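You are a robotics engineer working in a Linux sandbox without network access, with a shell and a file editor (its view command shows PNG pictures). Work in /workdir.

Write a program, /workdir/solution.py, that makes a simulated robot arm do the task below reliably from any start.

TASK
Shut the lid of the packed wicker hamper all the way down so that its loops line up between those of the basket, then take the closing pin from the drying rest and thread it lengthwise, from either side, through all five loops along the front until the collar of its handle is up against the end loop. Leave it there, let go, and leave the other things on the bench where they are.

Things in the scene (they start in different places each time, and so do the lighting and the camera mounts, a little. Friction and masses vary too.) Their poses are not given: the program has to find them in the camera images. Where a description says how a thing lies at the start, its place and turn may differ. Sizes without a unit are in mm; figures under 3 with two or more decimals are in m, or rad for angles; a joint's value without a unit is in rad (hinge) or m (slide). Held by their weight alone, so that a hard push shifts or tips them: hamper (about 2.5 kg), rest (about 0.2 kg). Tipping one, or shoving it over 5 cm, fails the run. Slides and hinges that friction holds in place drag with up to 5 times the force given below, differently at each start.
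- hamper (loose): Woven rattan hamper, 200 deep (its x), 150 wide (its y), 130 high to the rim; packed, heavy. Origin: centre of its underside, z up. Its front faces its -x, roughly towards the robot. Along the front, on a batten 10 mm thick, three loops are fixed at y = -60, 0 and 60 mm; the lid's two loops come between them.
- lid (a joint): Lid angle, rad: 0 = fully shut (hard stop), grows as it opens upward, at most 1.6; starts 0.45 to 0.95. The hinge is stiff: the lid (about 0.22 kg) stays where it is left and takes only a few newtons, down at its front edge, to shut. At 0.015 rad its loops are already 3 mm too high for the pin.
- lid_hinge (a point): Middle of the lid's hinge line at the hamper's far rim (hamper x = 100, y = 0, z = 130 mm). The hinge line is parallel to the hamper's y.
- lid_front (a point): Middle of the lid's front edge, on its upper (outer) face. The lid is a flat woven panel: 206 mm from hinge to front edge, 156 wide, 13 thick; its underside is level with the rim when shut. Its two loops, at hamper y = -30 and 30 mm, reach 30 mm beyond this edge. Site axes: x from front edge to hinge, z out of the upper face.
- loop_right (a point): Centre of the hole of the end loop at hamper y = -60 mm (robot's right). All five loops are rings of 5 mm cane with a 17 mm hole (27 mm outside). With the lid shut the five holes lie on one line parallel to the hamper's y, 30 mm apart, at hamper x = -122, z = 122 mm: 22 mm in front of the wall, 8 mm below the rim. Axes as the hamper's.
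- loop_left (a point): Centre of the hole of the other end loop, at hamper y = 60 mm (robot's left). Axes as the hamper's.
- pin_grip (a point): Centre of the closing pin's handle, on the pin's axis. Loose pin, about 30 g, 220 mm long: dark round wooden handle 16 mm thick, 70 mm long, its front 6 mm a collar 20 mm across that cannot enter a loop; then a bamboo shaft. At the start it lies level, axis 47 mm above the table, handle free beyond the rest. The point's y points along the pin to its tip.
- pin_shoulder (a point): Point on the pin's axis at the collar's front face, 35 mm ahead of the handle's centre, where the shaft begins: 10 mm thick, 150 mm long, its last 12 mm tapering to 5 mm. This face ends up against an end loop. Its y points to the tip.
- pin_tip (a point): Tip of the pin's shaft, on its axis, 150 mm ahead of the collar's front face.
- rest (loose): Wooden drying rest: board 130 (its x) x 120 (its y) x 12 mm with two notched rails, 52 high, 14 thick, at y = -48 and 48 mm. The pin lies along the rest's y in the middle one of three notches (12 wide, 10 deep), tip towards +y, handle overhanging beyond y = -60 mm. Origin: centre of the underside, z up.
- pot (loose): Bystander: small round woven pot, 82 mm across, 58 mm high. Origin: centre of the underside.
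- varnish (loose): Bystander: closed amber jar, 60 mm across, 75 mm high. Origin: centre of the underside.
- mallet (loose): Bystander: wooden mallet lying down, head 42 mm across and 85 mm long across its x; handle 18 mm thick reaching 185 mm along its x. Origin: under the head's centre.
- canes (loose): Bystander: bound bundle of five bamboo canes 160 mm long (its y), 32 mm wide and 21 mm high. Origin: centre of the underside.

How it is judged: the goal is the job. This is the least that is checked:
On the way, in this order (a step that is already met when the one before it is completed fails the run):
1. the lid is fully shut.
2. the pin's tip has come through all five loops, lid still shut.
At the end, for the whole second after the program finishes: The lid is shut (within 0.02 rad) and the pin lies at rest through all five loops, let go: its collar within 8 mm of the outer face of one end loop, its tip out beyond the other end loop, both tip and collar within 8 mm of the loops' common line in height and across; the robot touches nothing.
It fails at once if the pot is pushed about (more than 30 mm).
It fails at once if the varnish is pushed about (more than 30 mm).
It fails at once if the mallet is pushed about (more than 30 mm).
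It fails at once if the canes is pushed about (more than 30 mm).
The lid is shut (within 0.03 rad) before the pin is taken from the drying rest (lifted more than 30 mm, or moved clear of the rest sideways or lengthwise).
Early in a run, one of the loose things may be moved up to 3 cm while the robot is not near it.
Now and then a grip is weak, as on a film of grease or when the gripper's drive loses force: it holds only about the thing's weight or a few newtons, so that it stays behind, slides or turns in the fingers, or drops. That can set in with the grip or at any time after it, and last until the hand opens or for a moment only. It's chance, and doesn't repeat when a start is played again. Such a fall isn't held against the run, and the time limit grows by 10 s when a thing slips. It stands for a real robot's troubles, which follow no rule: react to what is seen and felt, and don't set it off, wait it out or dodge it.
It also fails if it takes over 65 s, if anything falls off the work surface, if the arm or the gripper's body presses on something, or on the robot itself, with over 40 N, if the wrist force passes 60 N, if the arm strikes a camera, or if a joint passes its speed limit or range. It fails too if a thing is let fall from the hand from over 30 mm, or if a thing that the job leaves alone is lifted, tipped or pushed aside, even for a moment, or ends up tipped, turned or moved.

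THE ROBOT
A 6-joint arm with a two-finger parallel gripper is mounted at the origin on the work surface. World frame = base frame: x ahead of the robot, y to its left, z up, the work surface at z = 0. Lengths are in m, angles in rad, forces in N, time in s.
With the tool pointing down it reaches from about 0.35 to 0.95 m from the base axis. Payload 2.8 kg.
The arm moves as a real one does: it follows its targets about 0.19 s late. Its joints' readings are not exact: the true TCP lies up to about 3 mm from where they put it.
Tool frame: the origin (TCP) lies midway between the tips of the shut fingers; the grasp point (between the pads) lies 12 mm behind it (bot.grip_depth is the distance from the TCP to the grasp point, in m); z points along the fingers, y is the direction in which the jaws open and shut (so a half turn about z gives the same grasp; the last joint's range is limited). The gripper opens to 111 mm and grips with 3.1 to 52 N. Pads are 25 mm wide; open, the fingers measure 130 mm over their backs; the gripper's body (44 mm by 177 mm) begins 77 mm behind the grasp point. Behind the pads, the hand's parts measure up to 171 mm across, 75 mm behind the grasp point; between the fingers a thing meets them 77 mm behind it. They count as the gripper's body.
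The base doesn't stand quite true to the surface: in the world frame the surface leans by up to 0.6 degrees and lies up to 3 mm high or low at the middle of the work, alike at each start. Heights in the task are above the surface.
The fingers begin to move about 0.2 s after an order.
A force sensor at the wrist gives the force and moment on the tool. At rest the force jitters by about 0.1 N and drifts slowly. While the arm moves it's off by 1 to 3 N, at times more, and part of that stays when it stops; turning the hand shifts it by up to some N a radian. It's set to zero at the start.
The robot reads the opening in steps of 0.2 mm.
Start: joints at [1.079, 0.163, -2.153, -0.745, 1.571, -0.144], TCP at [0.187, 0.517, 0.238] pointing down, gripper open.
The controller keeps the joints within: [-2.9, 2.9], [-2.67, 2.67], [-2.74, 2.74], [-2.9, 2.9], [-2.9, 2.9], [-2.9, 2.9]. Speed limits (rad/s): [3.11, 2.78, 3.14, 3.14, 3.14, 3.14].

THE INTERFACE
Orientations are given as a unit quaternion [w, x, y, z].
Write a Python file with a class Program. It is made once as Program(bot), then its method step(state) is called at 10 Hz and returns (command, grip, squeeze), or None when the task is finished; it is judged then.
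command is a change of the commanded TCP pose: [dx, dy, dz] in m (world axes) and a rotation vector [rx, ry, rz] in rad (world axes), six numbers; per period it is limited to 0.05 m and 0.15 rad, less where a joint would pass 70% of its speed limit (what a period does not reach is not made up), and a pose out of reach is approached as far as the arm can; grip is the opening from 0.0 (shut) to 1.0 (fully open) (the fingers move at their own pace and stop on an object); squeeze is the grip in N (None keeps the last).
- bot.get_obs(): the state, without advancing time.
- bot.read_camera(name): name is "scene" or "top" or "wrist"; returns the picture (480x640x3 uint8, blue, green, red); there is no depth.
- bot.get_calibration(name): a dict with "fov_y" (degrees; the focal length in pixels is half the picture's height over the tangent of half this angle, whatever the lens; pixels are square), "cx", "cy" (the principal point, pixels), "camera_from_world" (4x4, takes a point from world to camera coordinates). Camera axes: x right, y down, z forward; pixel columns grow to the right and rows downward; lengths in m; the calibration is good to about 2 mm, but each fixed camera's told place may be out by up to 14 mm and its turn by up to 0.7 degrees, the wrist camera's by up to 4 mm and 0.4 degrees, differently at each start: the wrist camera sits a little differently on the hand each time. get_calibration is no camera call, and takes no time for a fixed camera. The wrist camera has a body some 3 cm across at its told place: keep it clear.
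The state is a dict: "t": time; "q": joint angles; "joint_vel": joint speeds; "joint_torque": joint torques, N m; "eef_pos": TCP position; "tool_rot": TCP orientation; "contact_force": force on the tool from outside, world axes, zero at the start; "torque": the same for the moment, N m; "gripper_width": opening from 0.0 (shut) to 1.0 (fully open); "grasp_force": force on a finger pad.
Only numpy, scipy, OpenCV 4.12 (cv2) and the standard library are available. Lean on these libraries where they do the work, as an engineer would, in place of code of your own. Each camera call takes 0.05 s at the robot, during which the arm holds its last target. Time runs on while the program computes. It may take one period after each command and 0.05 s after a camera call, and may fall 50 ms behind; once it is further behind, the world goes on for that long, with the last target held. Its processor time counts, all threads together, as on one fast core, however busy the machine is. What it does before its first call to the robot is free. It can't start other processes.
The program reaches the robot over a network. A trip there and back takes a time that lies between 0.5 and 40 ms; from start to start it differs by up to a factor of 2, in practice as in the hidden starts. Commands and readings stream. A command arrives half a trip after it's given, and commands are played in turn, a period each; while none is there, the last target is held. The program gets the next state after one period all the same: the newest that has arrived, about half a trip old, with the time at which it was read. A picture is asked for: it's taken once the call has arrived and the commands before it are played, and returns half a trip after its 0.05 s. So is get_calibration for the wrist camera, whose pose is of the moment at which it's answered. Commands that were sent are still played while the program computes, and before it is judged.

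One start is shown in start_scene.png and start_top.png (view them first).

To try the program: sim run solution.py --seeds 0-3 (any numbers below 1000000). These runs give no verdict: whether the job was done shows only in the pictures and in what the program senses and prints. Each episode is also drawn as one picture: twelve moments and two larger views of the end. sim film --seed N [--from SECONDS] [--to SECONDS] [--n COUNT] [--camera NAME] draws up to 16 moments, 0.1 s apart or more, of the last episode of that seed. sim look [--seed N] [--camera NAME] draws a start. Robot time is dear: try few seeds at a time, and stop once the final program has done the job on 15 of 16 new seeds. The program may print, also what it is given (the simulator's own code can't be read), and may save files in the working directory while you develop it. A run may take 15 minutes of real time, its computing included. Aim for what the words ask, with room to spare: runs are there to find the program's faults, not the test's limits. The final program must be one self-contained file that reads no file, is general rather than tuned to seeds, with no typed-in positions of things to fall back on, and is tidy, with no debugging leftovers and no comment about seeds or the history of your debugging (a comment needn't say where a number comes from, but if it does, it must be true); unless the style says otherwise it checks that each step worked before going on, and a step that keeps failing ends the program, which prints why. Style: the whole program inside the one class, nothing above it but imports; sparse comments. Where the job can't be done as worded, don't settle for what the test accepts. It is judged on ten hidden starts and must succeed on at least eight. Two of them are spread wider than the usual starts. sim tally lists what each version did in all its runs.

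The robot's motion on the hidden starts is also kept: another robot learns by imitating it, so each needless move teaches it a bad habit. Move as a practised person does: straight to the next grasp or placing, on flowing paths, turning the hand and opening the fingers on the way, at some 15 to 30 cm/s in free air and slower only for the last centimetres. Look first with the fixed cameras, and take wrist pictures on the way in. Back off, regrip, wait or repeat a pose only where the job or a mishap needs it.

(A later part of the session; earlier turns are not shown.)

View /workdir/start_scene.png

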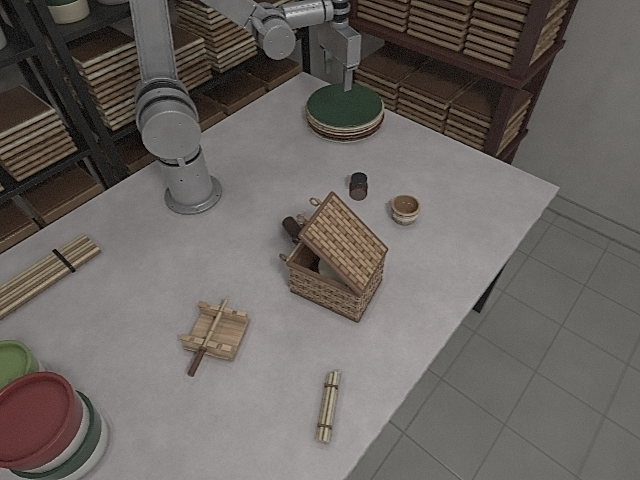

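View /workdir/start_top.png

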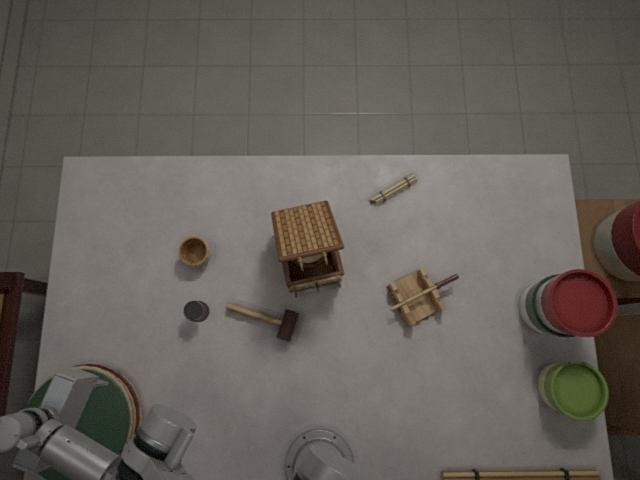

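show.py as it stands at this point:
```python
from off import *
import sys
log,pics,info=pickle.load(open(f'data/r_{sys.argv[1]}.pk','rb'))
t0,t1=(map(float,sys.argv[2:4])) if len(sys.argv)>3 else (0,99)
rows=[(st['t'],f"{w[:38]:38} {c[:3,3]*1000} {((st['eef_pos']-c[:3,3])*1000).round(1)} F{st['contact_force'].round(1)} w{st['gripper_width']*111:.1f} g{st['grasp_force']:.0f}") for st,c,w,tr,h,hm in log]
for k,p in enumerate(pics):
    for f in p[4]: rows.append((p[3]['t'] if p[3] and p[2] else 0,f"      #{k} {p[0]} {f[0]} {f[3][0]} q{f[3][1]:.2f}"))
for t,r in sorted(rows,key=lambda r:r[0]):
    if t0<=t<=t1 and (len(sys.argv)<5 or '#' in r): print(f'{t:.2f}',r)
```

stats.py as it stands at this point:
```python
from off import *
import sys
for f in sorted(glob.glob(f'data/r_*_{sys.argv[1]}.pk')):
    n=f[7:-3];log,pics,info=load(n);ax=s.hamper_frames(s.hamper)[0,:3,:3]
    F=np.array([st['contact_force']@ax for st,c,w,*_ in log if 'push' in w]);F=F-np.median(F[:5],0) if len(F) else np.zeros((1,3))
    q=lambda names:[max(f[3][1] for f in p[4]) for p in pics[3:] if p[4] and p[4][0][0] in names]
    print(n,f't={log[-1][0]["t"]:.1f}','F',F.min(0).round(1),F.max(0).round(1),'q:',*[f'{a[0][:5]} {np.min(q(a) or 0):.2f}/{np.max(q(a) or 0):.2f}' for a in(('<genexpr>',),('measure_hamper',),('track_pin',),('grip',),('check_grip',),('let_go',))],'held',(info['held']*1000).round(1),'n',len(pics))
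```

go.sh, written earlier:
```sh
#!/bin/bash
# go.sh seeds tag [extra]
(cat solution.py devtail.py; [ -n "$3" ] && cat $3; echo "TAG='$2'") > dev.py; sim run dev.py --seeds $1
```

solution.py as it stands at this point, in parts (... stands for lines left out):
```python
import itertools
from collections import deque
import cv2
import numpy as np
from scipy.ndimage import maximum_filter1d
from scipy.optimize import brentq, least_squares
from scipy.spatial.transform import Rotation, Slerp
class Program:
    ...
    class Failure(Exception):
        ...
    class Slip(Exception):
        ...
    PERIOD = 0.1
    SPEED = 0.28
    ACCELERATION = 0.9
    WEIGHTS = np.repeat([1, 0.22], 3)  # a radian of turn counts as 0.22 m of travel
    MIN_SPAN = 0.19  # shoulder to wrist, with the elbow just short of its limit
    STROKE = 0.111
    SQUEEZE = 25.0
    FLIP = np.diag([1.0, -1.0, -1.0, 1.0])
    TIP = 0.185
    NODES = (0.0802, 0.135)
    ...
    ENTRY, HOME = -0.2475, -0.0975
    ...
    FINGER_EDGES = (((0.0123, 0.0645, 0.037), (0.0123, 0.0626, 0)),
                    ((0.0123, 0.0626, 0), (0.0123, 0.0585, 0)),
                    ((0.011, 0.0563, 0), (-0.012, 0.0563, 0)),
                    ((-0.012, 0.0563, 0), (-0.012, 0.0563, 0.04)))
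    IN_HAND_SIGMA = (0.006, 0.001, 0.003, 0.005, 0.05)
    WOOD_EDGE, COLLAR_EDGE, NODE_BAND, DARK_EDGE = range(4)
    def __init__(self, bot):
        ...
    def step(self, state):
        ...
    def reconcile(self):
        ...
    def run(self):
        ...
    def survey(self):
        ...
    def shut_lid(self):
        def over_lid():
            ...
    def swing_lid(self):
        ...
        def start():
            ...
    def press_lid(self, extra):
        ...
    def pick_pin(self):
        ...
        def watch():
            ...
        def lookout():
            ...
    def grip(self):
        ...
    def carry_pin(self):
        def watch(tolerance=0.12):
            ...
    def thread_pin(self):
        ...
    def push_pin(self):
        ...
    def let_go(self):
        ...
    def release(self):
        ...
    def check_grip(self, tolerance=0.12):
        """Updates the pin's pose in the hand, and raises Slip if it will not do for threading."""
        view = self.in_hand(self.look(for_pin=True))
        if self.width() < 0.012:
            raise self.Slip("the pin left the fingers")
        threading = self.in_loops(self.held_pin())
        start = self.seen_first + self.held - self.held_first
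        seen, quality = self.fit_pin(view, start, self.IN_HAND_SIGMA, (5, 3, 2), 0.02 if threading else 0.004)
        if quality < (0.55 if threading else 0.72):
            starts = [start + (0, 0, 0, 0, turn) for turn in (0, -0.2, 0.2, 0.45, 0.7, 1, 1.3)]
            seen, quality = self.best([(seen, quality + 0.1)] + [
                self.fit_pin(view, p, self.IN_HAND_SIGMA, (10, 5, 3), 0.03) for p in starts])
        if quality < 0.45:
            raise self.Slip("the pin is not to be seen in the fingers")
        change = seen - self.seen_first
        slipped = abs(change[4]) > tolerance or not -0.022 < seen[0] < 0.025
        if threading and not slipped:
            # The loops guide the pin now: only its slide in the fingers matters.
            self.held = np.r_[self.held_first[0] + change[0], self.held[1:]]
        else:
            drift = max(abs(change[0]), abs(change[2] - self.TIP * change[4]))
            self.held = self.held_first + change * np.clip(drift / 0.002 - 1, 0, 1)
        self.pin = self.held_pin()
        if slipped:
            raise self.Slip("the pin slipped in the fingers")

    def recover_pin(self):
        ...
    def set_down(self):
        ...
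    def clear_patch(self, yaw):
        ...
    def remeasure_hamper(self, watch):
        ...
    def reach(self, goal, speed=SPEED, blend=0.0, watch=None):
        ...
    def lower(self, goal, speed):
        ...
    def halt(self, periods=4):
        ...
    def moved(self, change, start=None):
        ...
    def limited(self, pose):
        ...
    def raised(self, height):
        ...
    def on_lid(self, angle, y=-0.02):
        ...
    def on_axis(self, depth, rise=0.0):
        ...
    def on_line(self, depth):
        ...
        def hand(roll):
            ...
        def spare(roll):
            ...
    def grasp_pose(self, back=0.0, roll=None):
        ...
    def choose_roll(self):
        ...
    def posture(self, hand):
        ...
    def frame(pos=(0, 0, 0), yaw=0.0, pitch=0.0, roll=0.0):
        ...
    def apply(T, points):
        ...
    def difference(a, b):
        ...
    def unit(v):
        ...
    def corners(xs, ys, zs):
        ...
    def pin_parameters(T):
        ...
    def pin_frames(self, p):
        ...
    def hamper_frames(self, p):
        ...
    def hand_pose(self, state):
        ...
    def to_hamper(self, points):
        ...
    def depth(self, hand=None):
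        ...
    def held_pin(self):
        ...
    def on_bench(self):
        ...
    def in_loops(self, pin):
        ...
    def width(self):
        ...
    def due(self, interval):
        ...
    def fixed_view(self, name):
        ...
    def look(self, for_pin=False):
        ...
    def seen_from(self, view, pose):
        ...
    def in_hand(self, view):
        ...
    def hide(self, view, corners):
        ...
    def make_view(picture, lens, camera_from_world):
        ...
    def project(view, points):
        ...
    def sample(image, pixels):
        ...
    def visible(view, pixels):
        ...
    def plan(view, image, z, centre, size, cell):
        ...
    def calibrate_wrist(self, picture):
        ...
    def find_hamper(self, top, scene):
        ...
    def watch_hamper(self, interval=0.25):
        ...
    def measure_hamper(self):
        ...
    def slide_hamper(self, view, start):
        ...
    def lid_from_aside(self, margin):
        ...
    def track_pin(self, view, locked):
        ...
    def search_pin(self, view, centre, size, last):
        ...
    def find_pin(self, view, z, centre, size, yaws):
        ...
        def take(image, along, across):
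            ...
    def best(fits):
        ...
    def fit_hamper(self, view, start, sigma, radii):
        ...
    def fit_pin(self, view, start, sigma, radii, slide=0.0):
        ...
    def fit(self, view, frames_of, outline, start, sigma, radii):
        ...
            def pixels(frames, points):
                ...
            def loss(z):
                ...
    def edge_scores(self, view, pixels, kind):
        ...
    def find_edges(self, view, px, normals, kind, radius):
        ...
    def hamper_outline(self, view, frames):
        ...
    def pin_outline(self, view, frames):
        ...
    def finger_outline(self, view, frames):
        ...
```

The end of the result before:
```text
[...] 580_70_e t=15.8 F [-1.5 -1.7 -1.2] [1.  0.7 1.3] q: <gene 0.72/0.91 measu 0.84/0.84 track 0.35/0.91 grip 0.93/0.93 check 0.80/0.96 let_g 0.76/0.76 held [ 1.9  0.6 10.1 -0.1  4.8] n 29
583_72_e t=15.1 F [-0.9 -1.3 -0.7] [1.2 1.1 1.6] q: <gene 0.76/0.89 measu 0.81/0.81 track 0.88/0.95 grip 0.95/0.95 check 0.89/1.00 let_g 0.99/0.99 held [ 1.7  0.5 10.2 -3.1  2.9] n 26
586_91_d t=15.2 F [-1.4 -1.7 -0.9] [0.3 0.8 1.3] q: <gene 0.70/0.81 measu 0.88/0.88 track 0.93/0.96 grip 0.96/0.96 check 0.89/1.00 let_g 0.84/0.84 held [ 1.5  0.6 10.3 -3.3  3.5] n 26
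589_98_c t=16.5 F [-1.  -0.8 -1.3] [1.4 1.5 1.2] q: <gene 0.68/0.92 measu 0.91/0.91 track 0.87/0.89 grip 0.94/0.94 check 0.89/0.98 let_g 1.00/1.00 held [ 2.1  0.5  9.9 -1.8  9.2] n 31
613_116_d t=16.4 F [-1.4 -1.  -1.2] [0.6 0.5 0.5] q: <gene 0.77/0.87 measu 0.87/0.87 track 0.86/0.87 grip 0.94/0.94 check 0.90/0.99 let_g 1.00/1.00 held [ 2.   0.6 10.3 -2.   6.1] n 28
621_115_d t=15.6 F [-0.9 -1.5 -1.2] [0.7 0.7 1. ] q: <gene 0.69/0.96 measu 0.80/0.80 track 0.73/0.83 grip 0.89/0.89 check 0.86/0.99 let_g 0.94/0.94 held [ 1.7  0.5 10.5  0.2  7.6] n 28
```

```bash
cd /workdir; cat > tam.sh <<'E'
#!/bin/bash
# tam.sh seed tag 'condition' steps width_mm
cat > tam_extra.py <<X
    done=0
    def tamper(s,r):
        w=s.where()
        if s.done or (hasattr(s,'held_first') and ($3)):
            s.done+=1
            if s.done==1: print('tamper at',s.state['t'],w)
            if s.done<=$4 and not s.opening: return r[0],$5/111,3.1
        return r
X
./go.sh $1 $2 tam_extra.py | grep -v '^1 run'
E
chmod +x tam.sh; ./tam.sh 9 f1 "'carry' in w" 4 18;  ./tam.sh 10 f2 "'carry' in w and s.state['eef_pos'][2]>.085" 4 18; ./tam.sh 13 f3 "'push' in w" 3 17
```

```text
seed 9: ran (24.3 s, 0.42 s of it while the program computed)
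  peaks (forces smoothed over 0.04 s; joint_speed as a share of its limit): {'wrist_N': 22.79, 'joint_speed': 0.25}
  printed:
    tamper at 10.1333 carry_pin/reach
    At 11.2 s the pin left the fingers; taking it again
    Done at 22.9 s
    file 564_110_f1 hamper [0.5758 0.107  0.0036 0.1601 0.     0.0003] pin in hamper [-121.6772  -62.4923  119.5042 -122.1041   87.507   119.6449] roll 0.0
seed 9 drawn, picture: /workdir/pics/film_33_9.png
seed 10: ran (23.68 s, 0.25 s of it while the program computed)
  peaks (forces smoothed over 0.04 s; joint_speed as a share of its limit): {'wrist_N': 26.58, 'joint_speed': 0.26}
  printed:
    tamper at 10.2833 carry_pin/reach
    At 10.9 s the pin is not to be seen in the fingers; taking it again
    Done at 22.4 s
    file 613_116_f2 hamper [ 0.6162  0.0849  0.0029 -0.2164  0.     -0.0009] pin in hamper [-121.9112  -62.5776  119.998  -121.8247   87.4223  119.9167] roll 0.0
seed 10 drawn, picture: /workdir/pics/film_34_10.png
seed 13: ran (23.81 s, 0.33 s of it while the program computed)
  peaks (forces smoothed over 0.04 s; joint_speed as a share of its limit): {'wrist_N': 23.71, 'joint_speed': 0.32}
  printed:
    tamper at 11.025 thread_pin/push_pin
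    At 11.4 s the pin slipped in the fingers; taking it again
    Done at 22.4 s
    file 621_115_f3 hamper [ 0.6069  0.0835  0.0039 -0.1583  0.     -0.0003] pin in hamper [-120.6013  -62.9236  119.6955 -119.7727   87.0741  119.7103] roll 0.0
seed 13 drawn, picture: /workdir/pics/film_35_13.png
```

```bash
cd /workdir; python3 show.py 564_110_f1 10 18 f | awk '!/q0\.[0-5]/'; echo; python3 show.py 613_116_f2 10 18 f| awk '!/q0\.[0-5]/'; echo; python3 show.py 621_115_f3 11 18 f| awk '!/q0\.[0-5]/'; python3 stats.py 'f?'; sim film --seed 10 --from 10 --to 18 --n 16 --camera wrist;  sim film --seed 13 --from 11 --to 18 --n 16 --camera scene
```

View /workdir/pics/part_6_10.png

View /workdir/pics/part_7_13.png

```text
10.13       #13 wrist grip [ 0.0029  0.0006  0.0119 -0.0016  0.0068] q0.88
10.13       #13 wrist grip [ 0.0029  0.0007  0.0119 -0.0023  0.0053] q0.89
13.51       #18 wrist <genexpr> [ 0.4049 -0.4117  0.0454  1.2704  0.0918] q0.78
13.51       #18 wrist <genexpr> [ 0.4049 -0.4086  0.0524  1.2791  0.0123] q0.86
13.51       #18 wrist <genexpr> [ 0.4045 -0.4142  0.0427  1.2846 -0.0207] q0.60
13.51       #18 wrist <genexpr> [ 0.4049 -0.4117  0.0455  1.27    0.0943] q0.79
13.51       #18 wrist <genexpr> [ 0.4054 -0.4064  0.0539  1.2486  0.2741] q0.72
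13.51       #18 wrist <genexpr> [ 0.4049 -0.4085  0.0525  1.2784  0.0098] q0.84
13.51       #18 wrist <genexpr> [ 0.4041 -0.4102  0.056   1.2501  0.2705] q0.74
13.88       #19 wrist track_pin [ 0.4051 -0.409   0.0517  1.2793  0.0216] q0.88
13.88       #19 wrist track_pin [ 0.4051 -0.409   0.0517  1.2797  0.0216] q0.88
14.24       #20 wrist track_pin [ 0.4042 -0.4093  0.0496  1.2695  0.0267] q0.86
14.59       #21 wrist track_pin [ 0.4053 -0.4089  0.0514  1.2778  0.0175] q0.87
14.94       #22 wrist track_pin [ 0.4053 -0.4086  0.0517  1.2785  0.006 ] q0.88
16.19       #23 wrist grip [ 0.0019  0.0007  0.011  -0.0036  0.0048] q0.89
16.19       #23 wrist grip [ 0.0019  0.0008  0.011  -0.004   0.0044] q0.90
16.55       #24 wrist check_grip [ 0.0021  0.0007  0.0112 -0.0031  0.0054] q0.95
16.95       #26 wrist check_grip [ 0.0021  0.0005  0.0112 -0.0021  0.0062] q0.94
17.30       #27 wrist check_grip [ 0.0021  0.0006  0.0112 -0.0031  0.0073] q0.93
17.66       #28 wrist check_grip [ 0.0021  0.0008  0.0112 -0.0049  0.0078] q0.96

10.03       #14 wrist check_grip [ 0.002   0.0005  0.0103 -0.0021  0.0062] q0.94
10.44       #16 wrist check_grip [0.002  0.0005 0.0101 0.0015 0.0108] q0.94
13.20       #18 wrist <genexpr> [ 0.4334 -0.4176  0.0499  1.4799  0.1946] q0.70
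13.20       #18 wrist <genexpr> [ 0.4325 -0.4103  0.0652  1.4943  0.0417] q0.88
13.20       #18 wrist <genexpr> [ 0.4325 -0.4103  0.0651  1.4943  0.0425] q0.86
13.20       #18 wrist <genexpr> [ 0.4335 -0.4223  0.0468  1.5089 -0.0941] q0.66
13.20       #18 wrist <genexpr> [ 0.4332 -0.416   0.0532  1.48    0.1842] q0.72
13.20       #18 wrist <genexpr> [ 0.4325 -0.4103  0.0653  1.4943  0.0409] q0.88
13.20       #18 wrist <genexpr> [ 0.4325 -0.4101  0.0657  1.4957  0.0334] q0.91
13.20       #18 wrist <genexpr> [ 0.4325 -0.4101  0.0657  1.4955  0.0353] q0.90
13.59       #19 wrist track_pin [ 0.4325 -0.4104  0.0651  1.4939  0.0493] q0.86
13.59       #19 wrist track_pin [ 0.4325 -0.4104  0.0651  1.4937  0.0501] q0.86
13.95       #20 wrist track_pin [ 0.4327 -0.4101  0.0654  1.4951  0.0484] q0.92
14.30       #21 wrist track_pin [ 0.433  -0.4099  0.0656  1.4977  0.039 ] q0.95
15.75       #22 wrist grip [0.0025 0.0003 0.0099 0.0013 0.04  ] q0.94
15.75       #22 wrist grip [0.0025 0.0004 0.0099 0.0005 0.0399] q0.94
16.10       #23 wrist check_grip [ 0.0025  0.0004  0.0099 -0.0004  0.0415] q0.96
16.51       #25 wrist check_grip [ 0.0025  0.0004  0.0098 -0.0003  0.0432] q0.94
16.86       #26 wrist check_grip [0.0026 0.0004 0.0098 0.0002 0.0424] q0.95
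17.22       #27 wrist check_grip [ 0.0026  0.0005  0.01   -0.0008  0.0379] q0.96
17.57       #28 wrist check_grip [0.0025 0.0005 0.01   0.0001 0.0363] q0.98
17.92       #29 wrist check_grip [0.0026 0.0004 0.0101 0.0004 0.0349] q0.98

11.03       #19 wrist check_grip [0.0018 0.0005 0.0104 0.0003 0.0053] q0.98
13.79       #21 wrist <genexpr> [ 0.4444 -0.1405  0.1068  1.4077  0.577 ] q0.63
13.79       #21 wrist <genexpr> [ 0.4414 -0.1617  0.0159  1.4074  0.0592] q0.90
13.79       #21 wrist <genexpr> [ 0.4399 -0.1718  0.0011  1.4133 -0.1119] q0.63
13.79       #21 wrist <genexpr> [ 0.4408 -0.1659  0.0068  1.4062  0.1781] q0.81
13.79       #21 wrist <genexpr> [ 0.4413 -0.1617  0.0159  1.4091  0.0598] q0.89
13.79       #21 wrist <genexpr> [ 0.4414 -0.1617  0.0159  1.4074  0.0578] q0.90
13.79       #21 wrist <genexpr> [ 0.4413 -0.1617  0.0159  1.4093  0.0618] q0.90
14.16       #22 wrist track_pin [ 0.4414 -0.1616  0.0166  1.4076  0.0496] q0.87
14.16       #22 wrist track_pin [ 0.4415 -0.1616  0.0167  1.4035  0.0462] q0.77
14.51       #23 wrist track_pin [ 0.441  -0.1616  0.0161  1.4075  0.0472] q0.90
14.87       #24 wrist track_pin [ 0.4407 -0.1614  0.0169  1.4029  0.0562] q0.81
15.22       #25 wrist track_pin [ 0.4405 -0.1613  0.0167  1.4029  0.0452] q0.86
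16.77       #26 wrist grip [ 0.0016  0.0007  0.006  -0.0044  0.0366] q0.88
16.77       #26 wrist grip [ 0.0016  0.0008  0.0061 -0.0051  0.0352] q0.89
17.12       #27 wrist check_grip [ 0.0017  0.0008  0.006  -0.0052  0.0387] q0.90
17.62       #29 wrist check_grip [ 0.0017  0.0006  0.006  -0.0024  0.0397] q0.98
17.98       #30 wrist check_grip [ 0.0016  0.0005  0.0059 -0.0023  0.0424] q0.99
564_110_f1 t=22.9 F [-0.9 -1.1 -1.8] [1.5 1.7 0.6] q: <gene 0.60/0.86 measu 0.80/0.80 track 0.75/0.90 grip 0.89/0.90 check 0.44/1.00 let_g 0.96/0.96 held [ 1.9  0.7 11.  -3.6  4.8] n 38
613_116_f2 t=22.3 F [-1.  -1.7 -0.8] [1.5 0.7 1.9] q: <gene 0.72/0.91 measu 0.86/0.86 track 0.86/0.95 grip 0.94/0.95 check 0.41/1.00 let_g 1.00/1.00 held [ 2.6  0.3  9.9  1.3 40. ] n 37
621_115_f3 t=22.4 F [-1.4 -1.6 -0.8] [3.9 1.3 1.9] q: <gene 0.66/0.96 measu 0.80/0.80 track 0.73/0.90 grip 0.89/0.91 check 0.53/1.00 let_g 0.96/0.96 held [ 1.6  0.7  6.  -4.4 36.6] n 38
picture: /workdir/pics/part_6_10.png
picture: /workdir/pics/part_7_13.png
```

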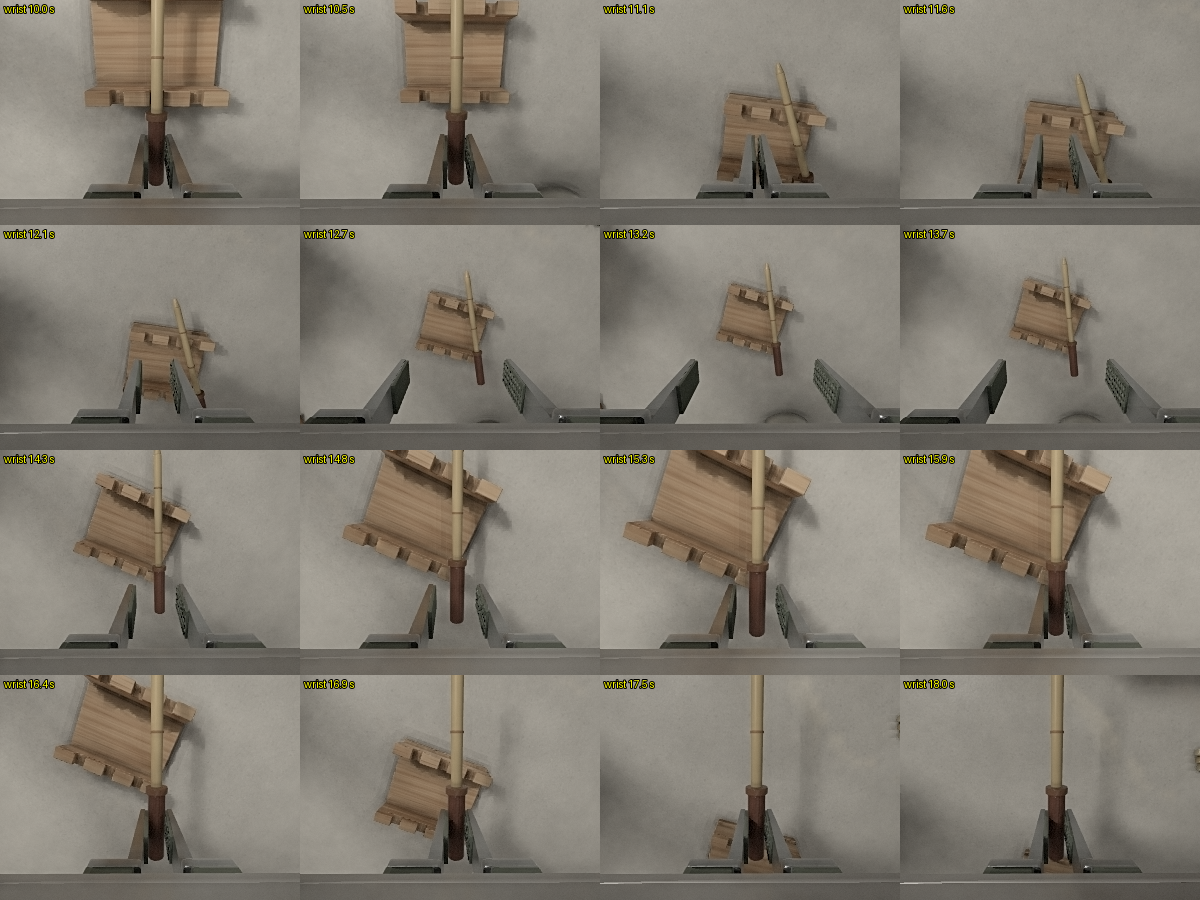

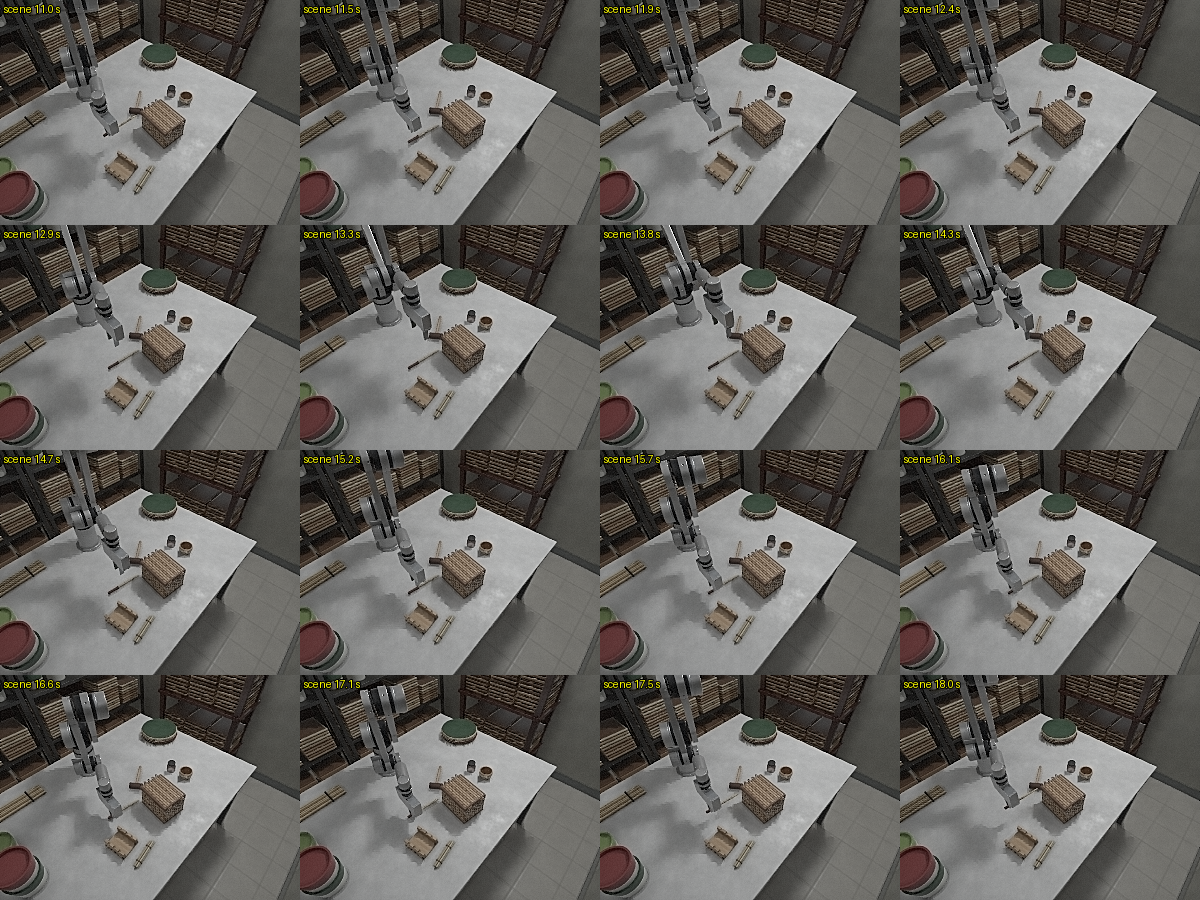

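```bash
cd /workdir; sed -i 's/        if quality < 0.45:\n            raise self.Slip("the pin is not/XX/' solution.py; python3 - <<'E'
exec(open('ed.py').read())
rep('''        if quality < 0.45:
            raise self.Slip("the pin is not to''','''        if quality < (0.45 if threading else 0.6):
            raise self.Slip("the pin is not to''')
save()
E
./tam.sh 14 g1 "'push' in w and s.depth()>-.248" 3 17.5 ; ./tam.sh 11 g2 "'push' in w and s.depth()>-.225" 3 17.5; ./tam.sh 8 g3 "'push' in w and s.depth()>-.15" 3 17
cat > x.py <<'E'
    done=0
    def tamper(s,r):
        if not s.done and 'carry' in s.where(): s.done=1; s.hamper[2]+=.011; print('estimate spoiled')
        return r
E
./go.sh 4 g4 x.py
```

```text
seed 14: stopped at 30.85 s: the force at the wrist passed 60 N (30.85 s, 0.38 s of it while the program computed)
  peaks (forces smoothed over 0.04 s; joint_speed as a share of its limit): {'wrist_N': 60.27, 'joint_speed': 0.28}
  printed:
    tamper at 11.5583 thread_pin/push_pin
    At 12.3 s the pin left the fingers; taking it again
    The pin slid back 8 mm short
    At 26.8 s the fingers missed the pin; taking it again
    file 586_91_g1 hamper [ 0.609   0.0703  0.0035  0.2121  0.     -0.    ] pin in hamper [-121.144   -69.8101  115.6937 -123.4139   80.1272  111.9976] roll 0.0
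    file 586_91_g1 hamper [ 0.609   0.0703  0.0035  0.2121  0.     -0.    ] pin in hamper [-121.144   -69.8101  115.6937 -123.4139   80.1272  111.9976] roll 0.0
    file 586_91_g1 hamper [ 0.609   0.0703  0.0035  0.2121  0.     -0.    ] pin in hamper [-121.144   -69.8101  115.6937 -123.4139   80.1272  111.9976] roll 0.0
    file 586_91_g1 hamper [ 0.609   0.0703  0.0035  0.2121  0.     -0.    ] pin in hamper [-121.144   -69.8101  115.6937 -123.4139   80.1272  111.9976] roll 0.0
    file 586_91_g1 hamper [ 0.609   0.0703  0.0035  0.2121  0.     -0.    ] pin in hamper [-121.144   -69.8101  115.6937 -123.4139   80.1272  111.9976] roll 0.0
seed 14 drawn, picture: /workdir/pics/film_36_14.png
seed 11: ran (23.32 s, 0.23 s of it while the program computed)
  peaks (forces smoothed over 0.04 s; joint_speed as a share of its limit): {'wrist_N': 20.23, 'joint_speed': 0.34}
  printed:
    tamper at 13.6167 thread_pin/push_pin
    At 14.3 s the pin left the fingers; taking it again
    Done at 22.0 s
    file 574_137_g2 hamper [ 0.579   0.1692  0.0035 -0.2919  0.     -0.0004] pin in hamper [-121.6568  -62.6263  120.1879 -121.6688   87.3734  119.8628] roll 0.1
seed 11 drawn, picture: /workdir/pics/film_37_11.png
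seed 8: ran (20.87 s, 0.08 s of it while the program computed)
  peaks (forces smoothed over 0.04 s; joint_speed as a share of its limit): {'wrist_N': 24.28, 'joint_speed': 0.26}
  printed:
    tamper at 14.2583 thread_pin/push_pin
    The pin slid back 12 mm short
    The pin slid back 5 mm short
    Done at 19.6 s
    file 515_246_g3 hamper [0.5139 0.257  0.0031 0.1632 0.     0.0001] pin in hamper [-120.0684  -62.9743  119.5293 -118.6163   87.0186  119.4219] roll 0.0
seed 8 drawn, picture: /workdir/pics/film_38_8.png
seed 4: ran (35.43 s, 0.28 s of it while the program computed)
  peaks (forces smoothed over 0.04 s; joint_speed as a share of its limit): {'wrist_N': 22.85, 'joint_speed': 0.47}
  printed:
    estimate spoiled
    The hamper has moved; measuring it again
    At 19.0 s the pin slipped in the fingers; taking it again
    Done at 34.0 s
    file 593_24_g4 hamper [ 0.6211  0.0114  0.0031 -0.2531  0.     -0.    ] pin in hamper [-122.21    -63.0074  120.1757 -121.6404   86.9913  119.9317] roll 0.0
seed 4 drawn, picture: /workdir/pics/film_39_4.png
1 run
```

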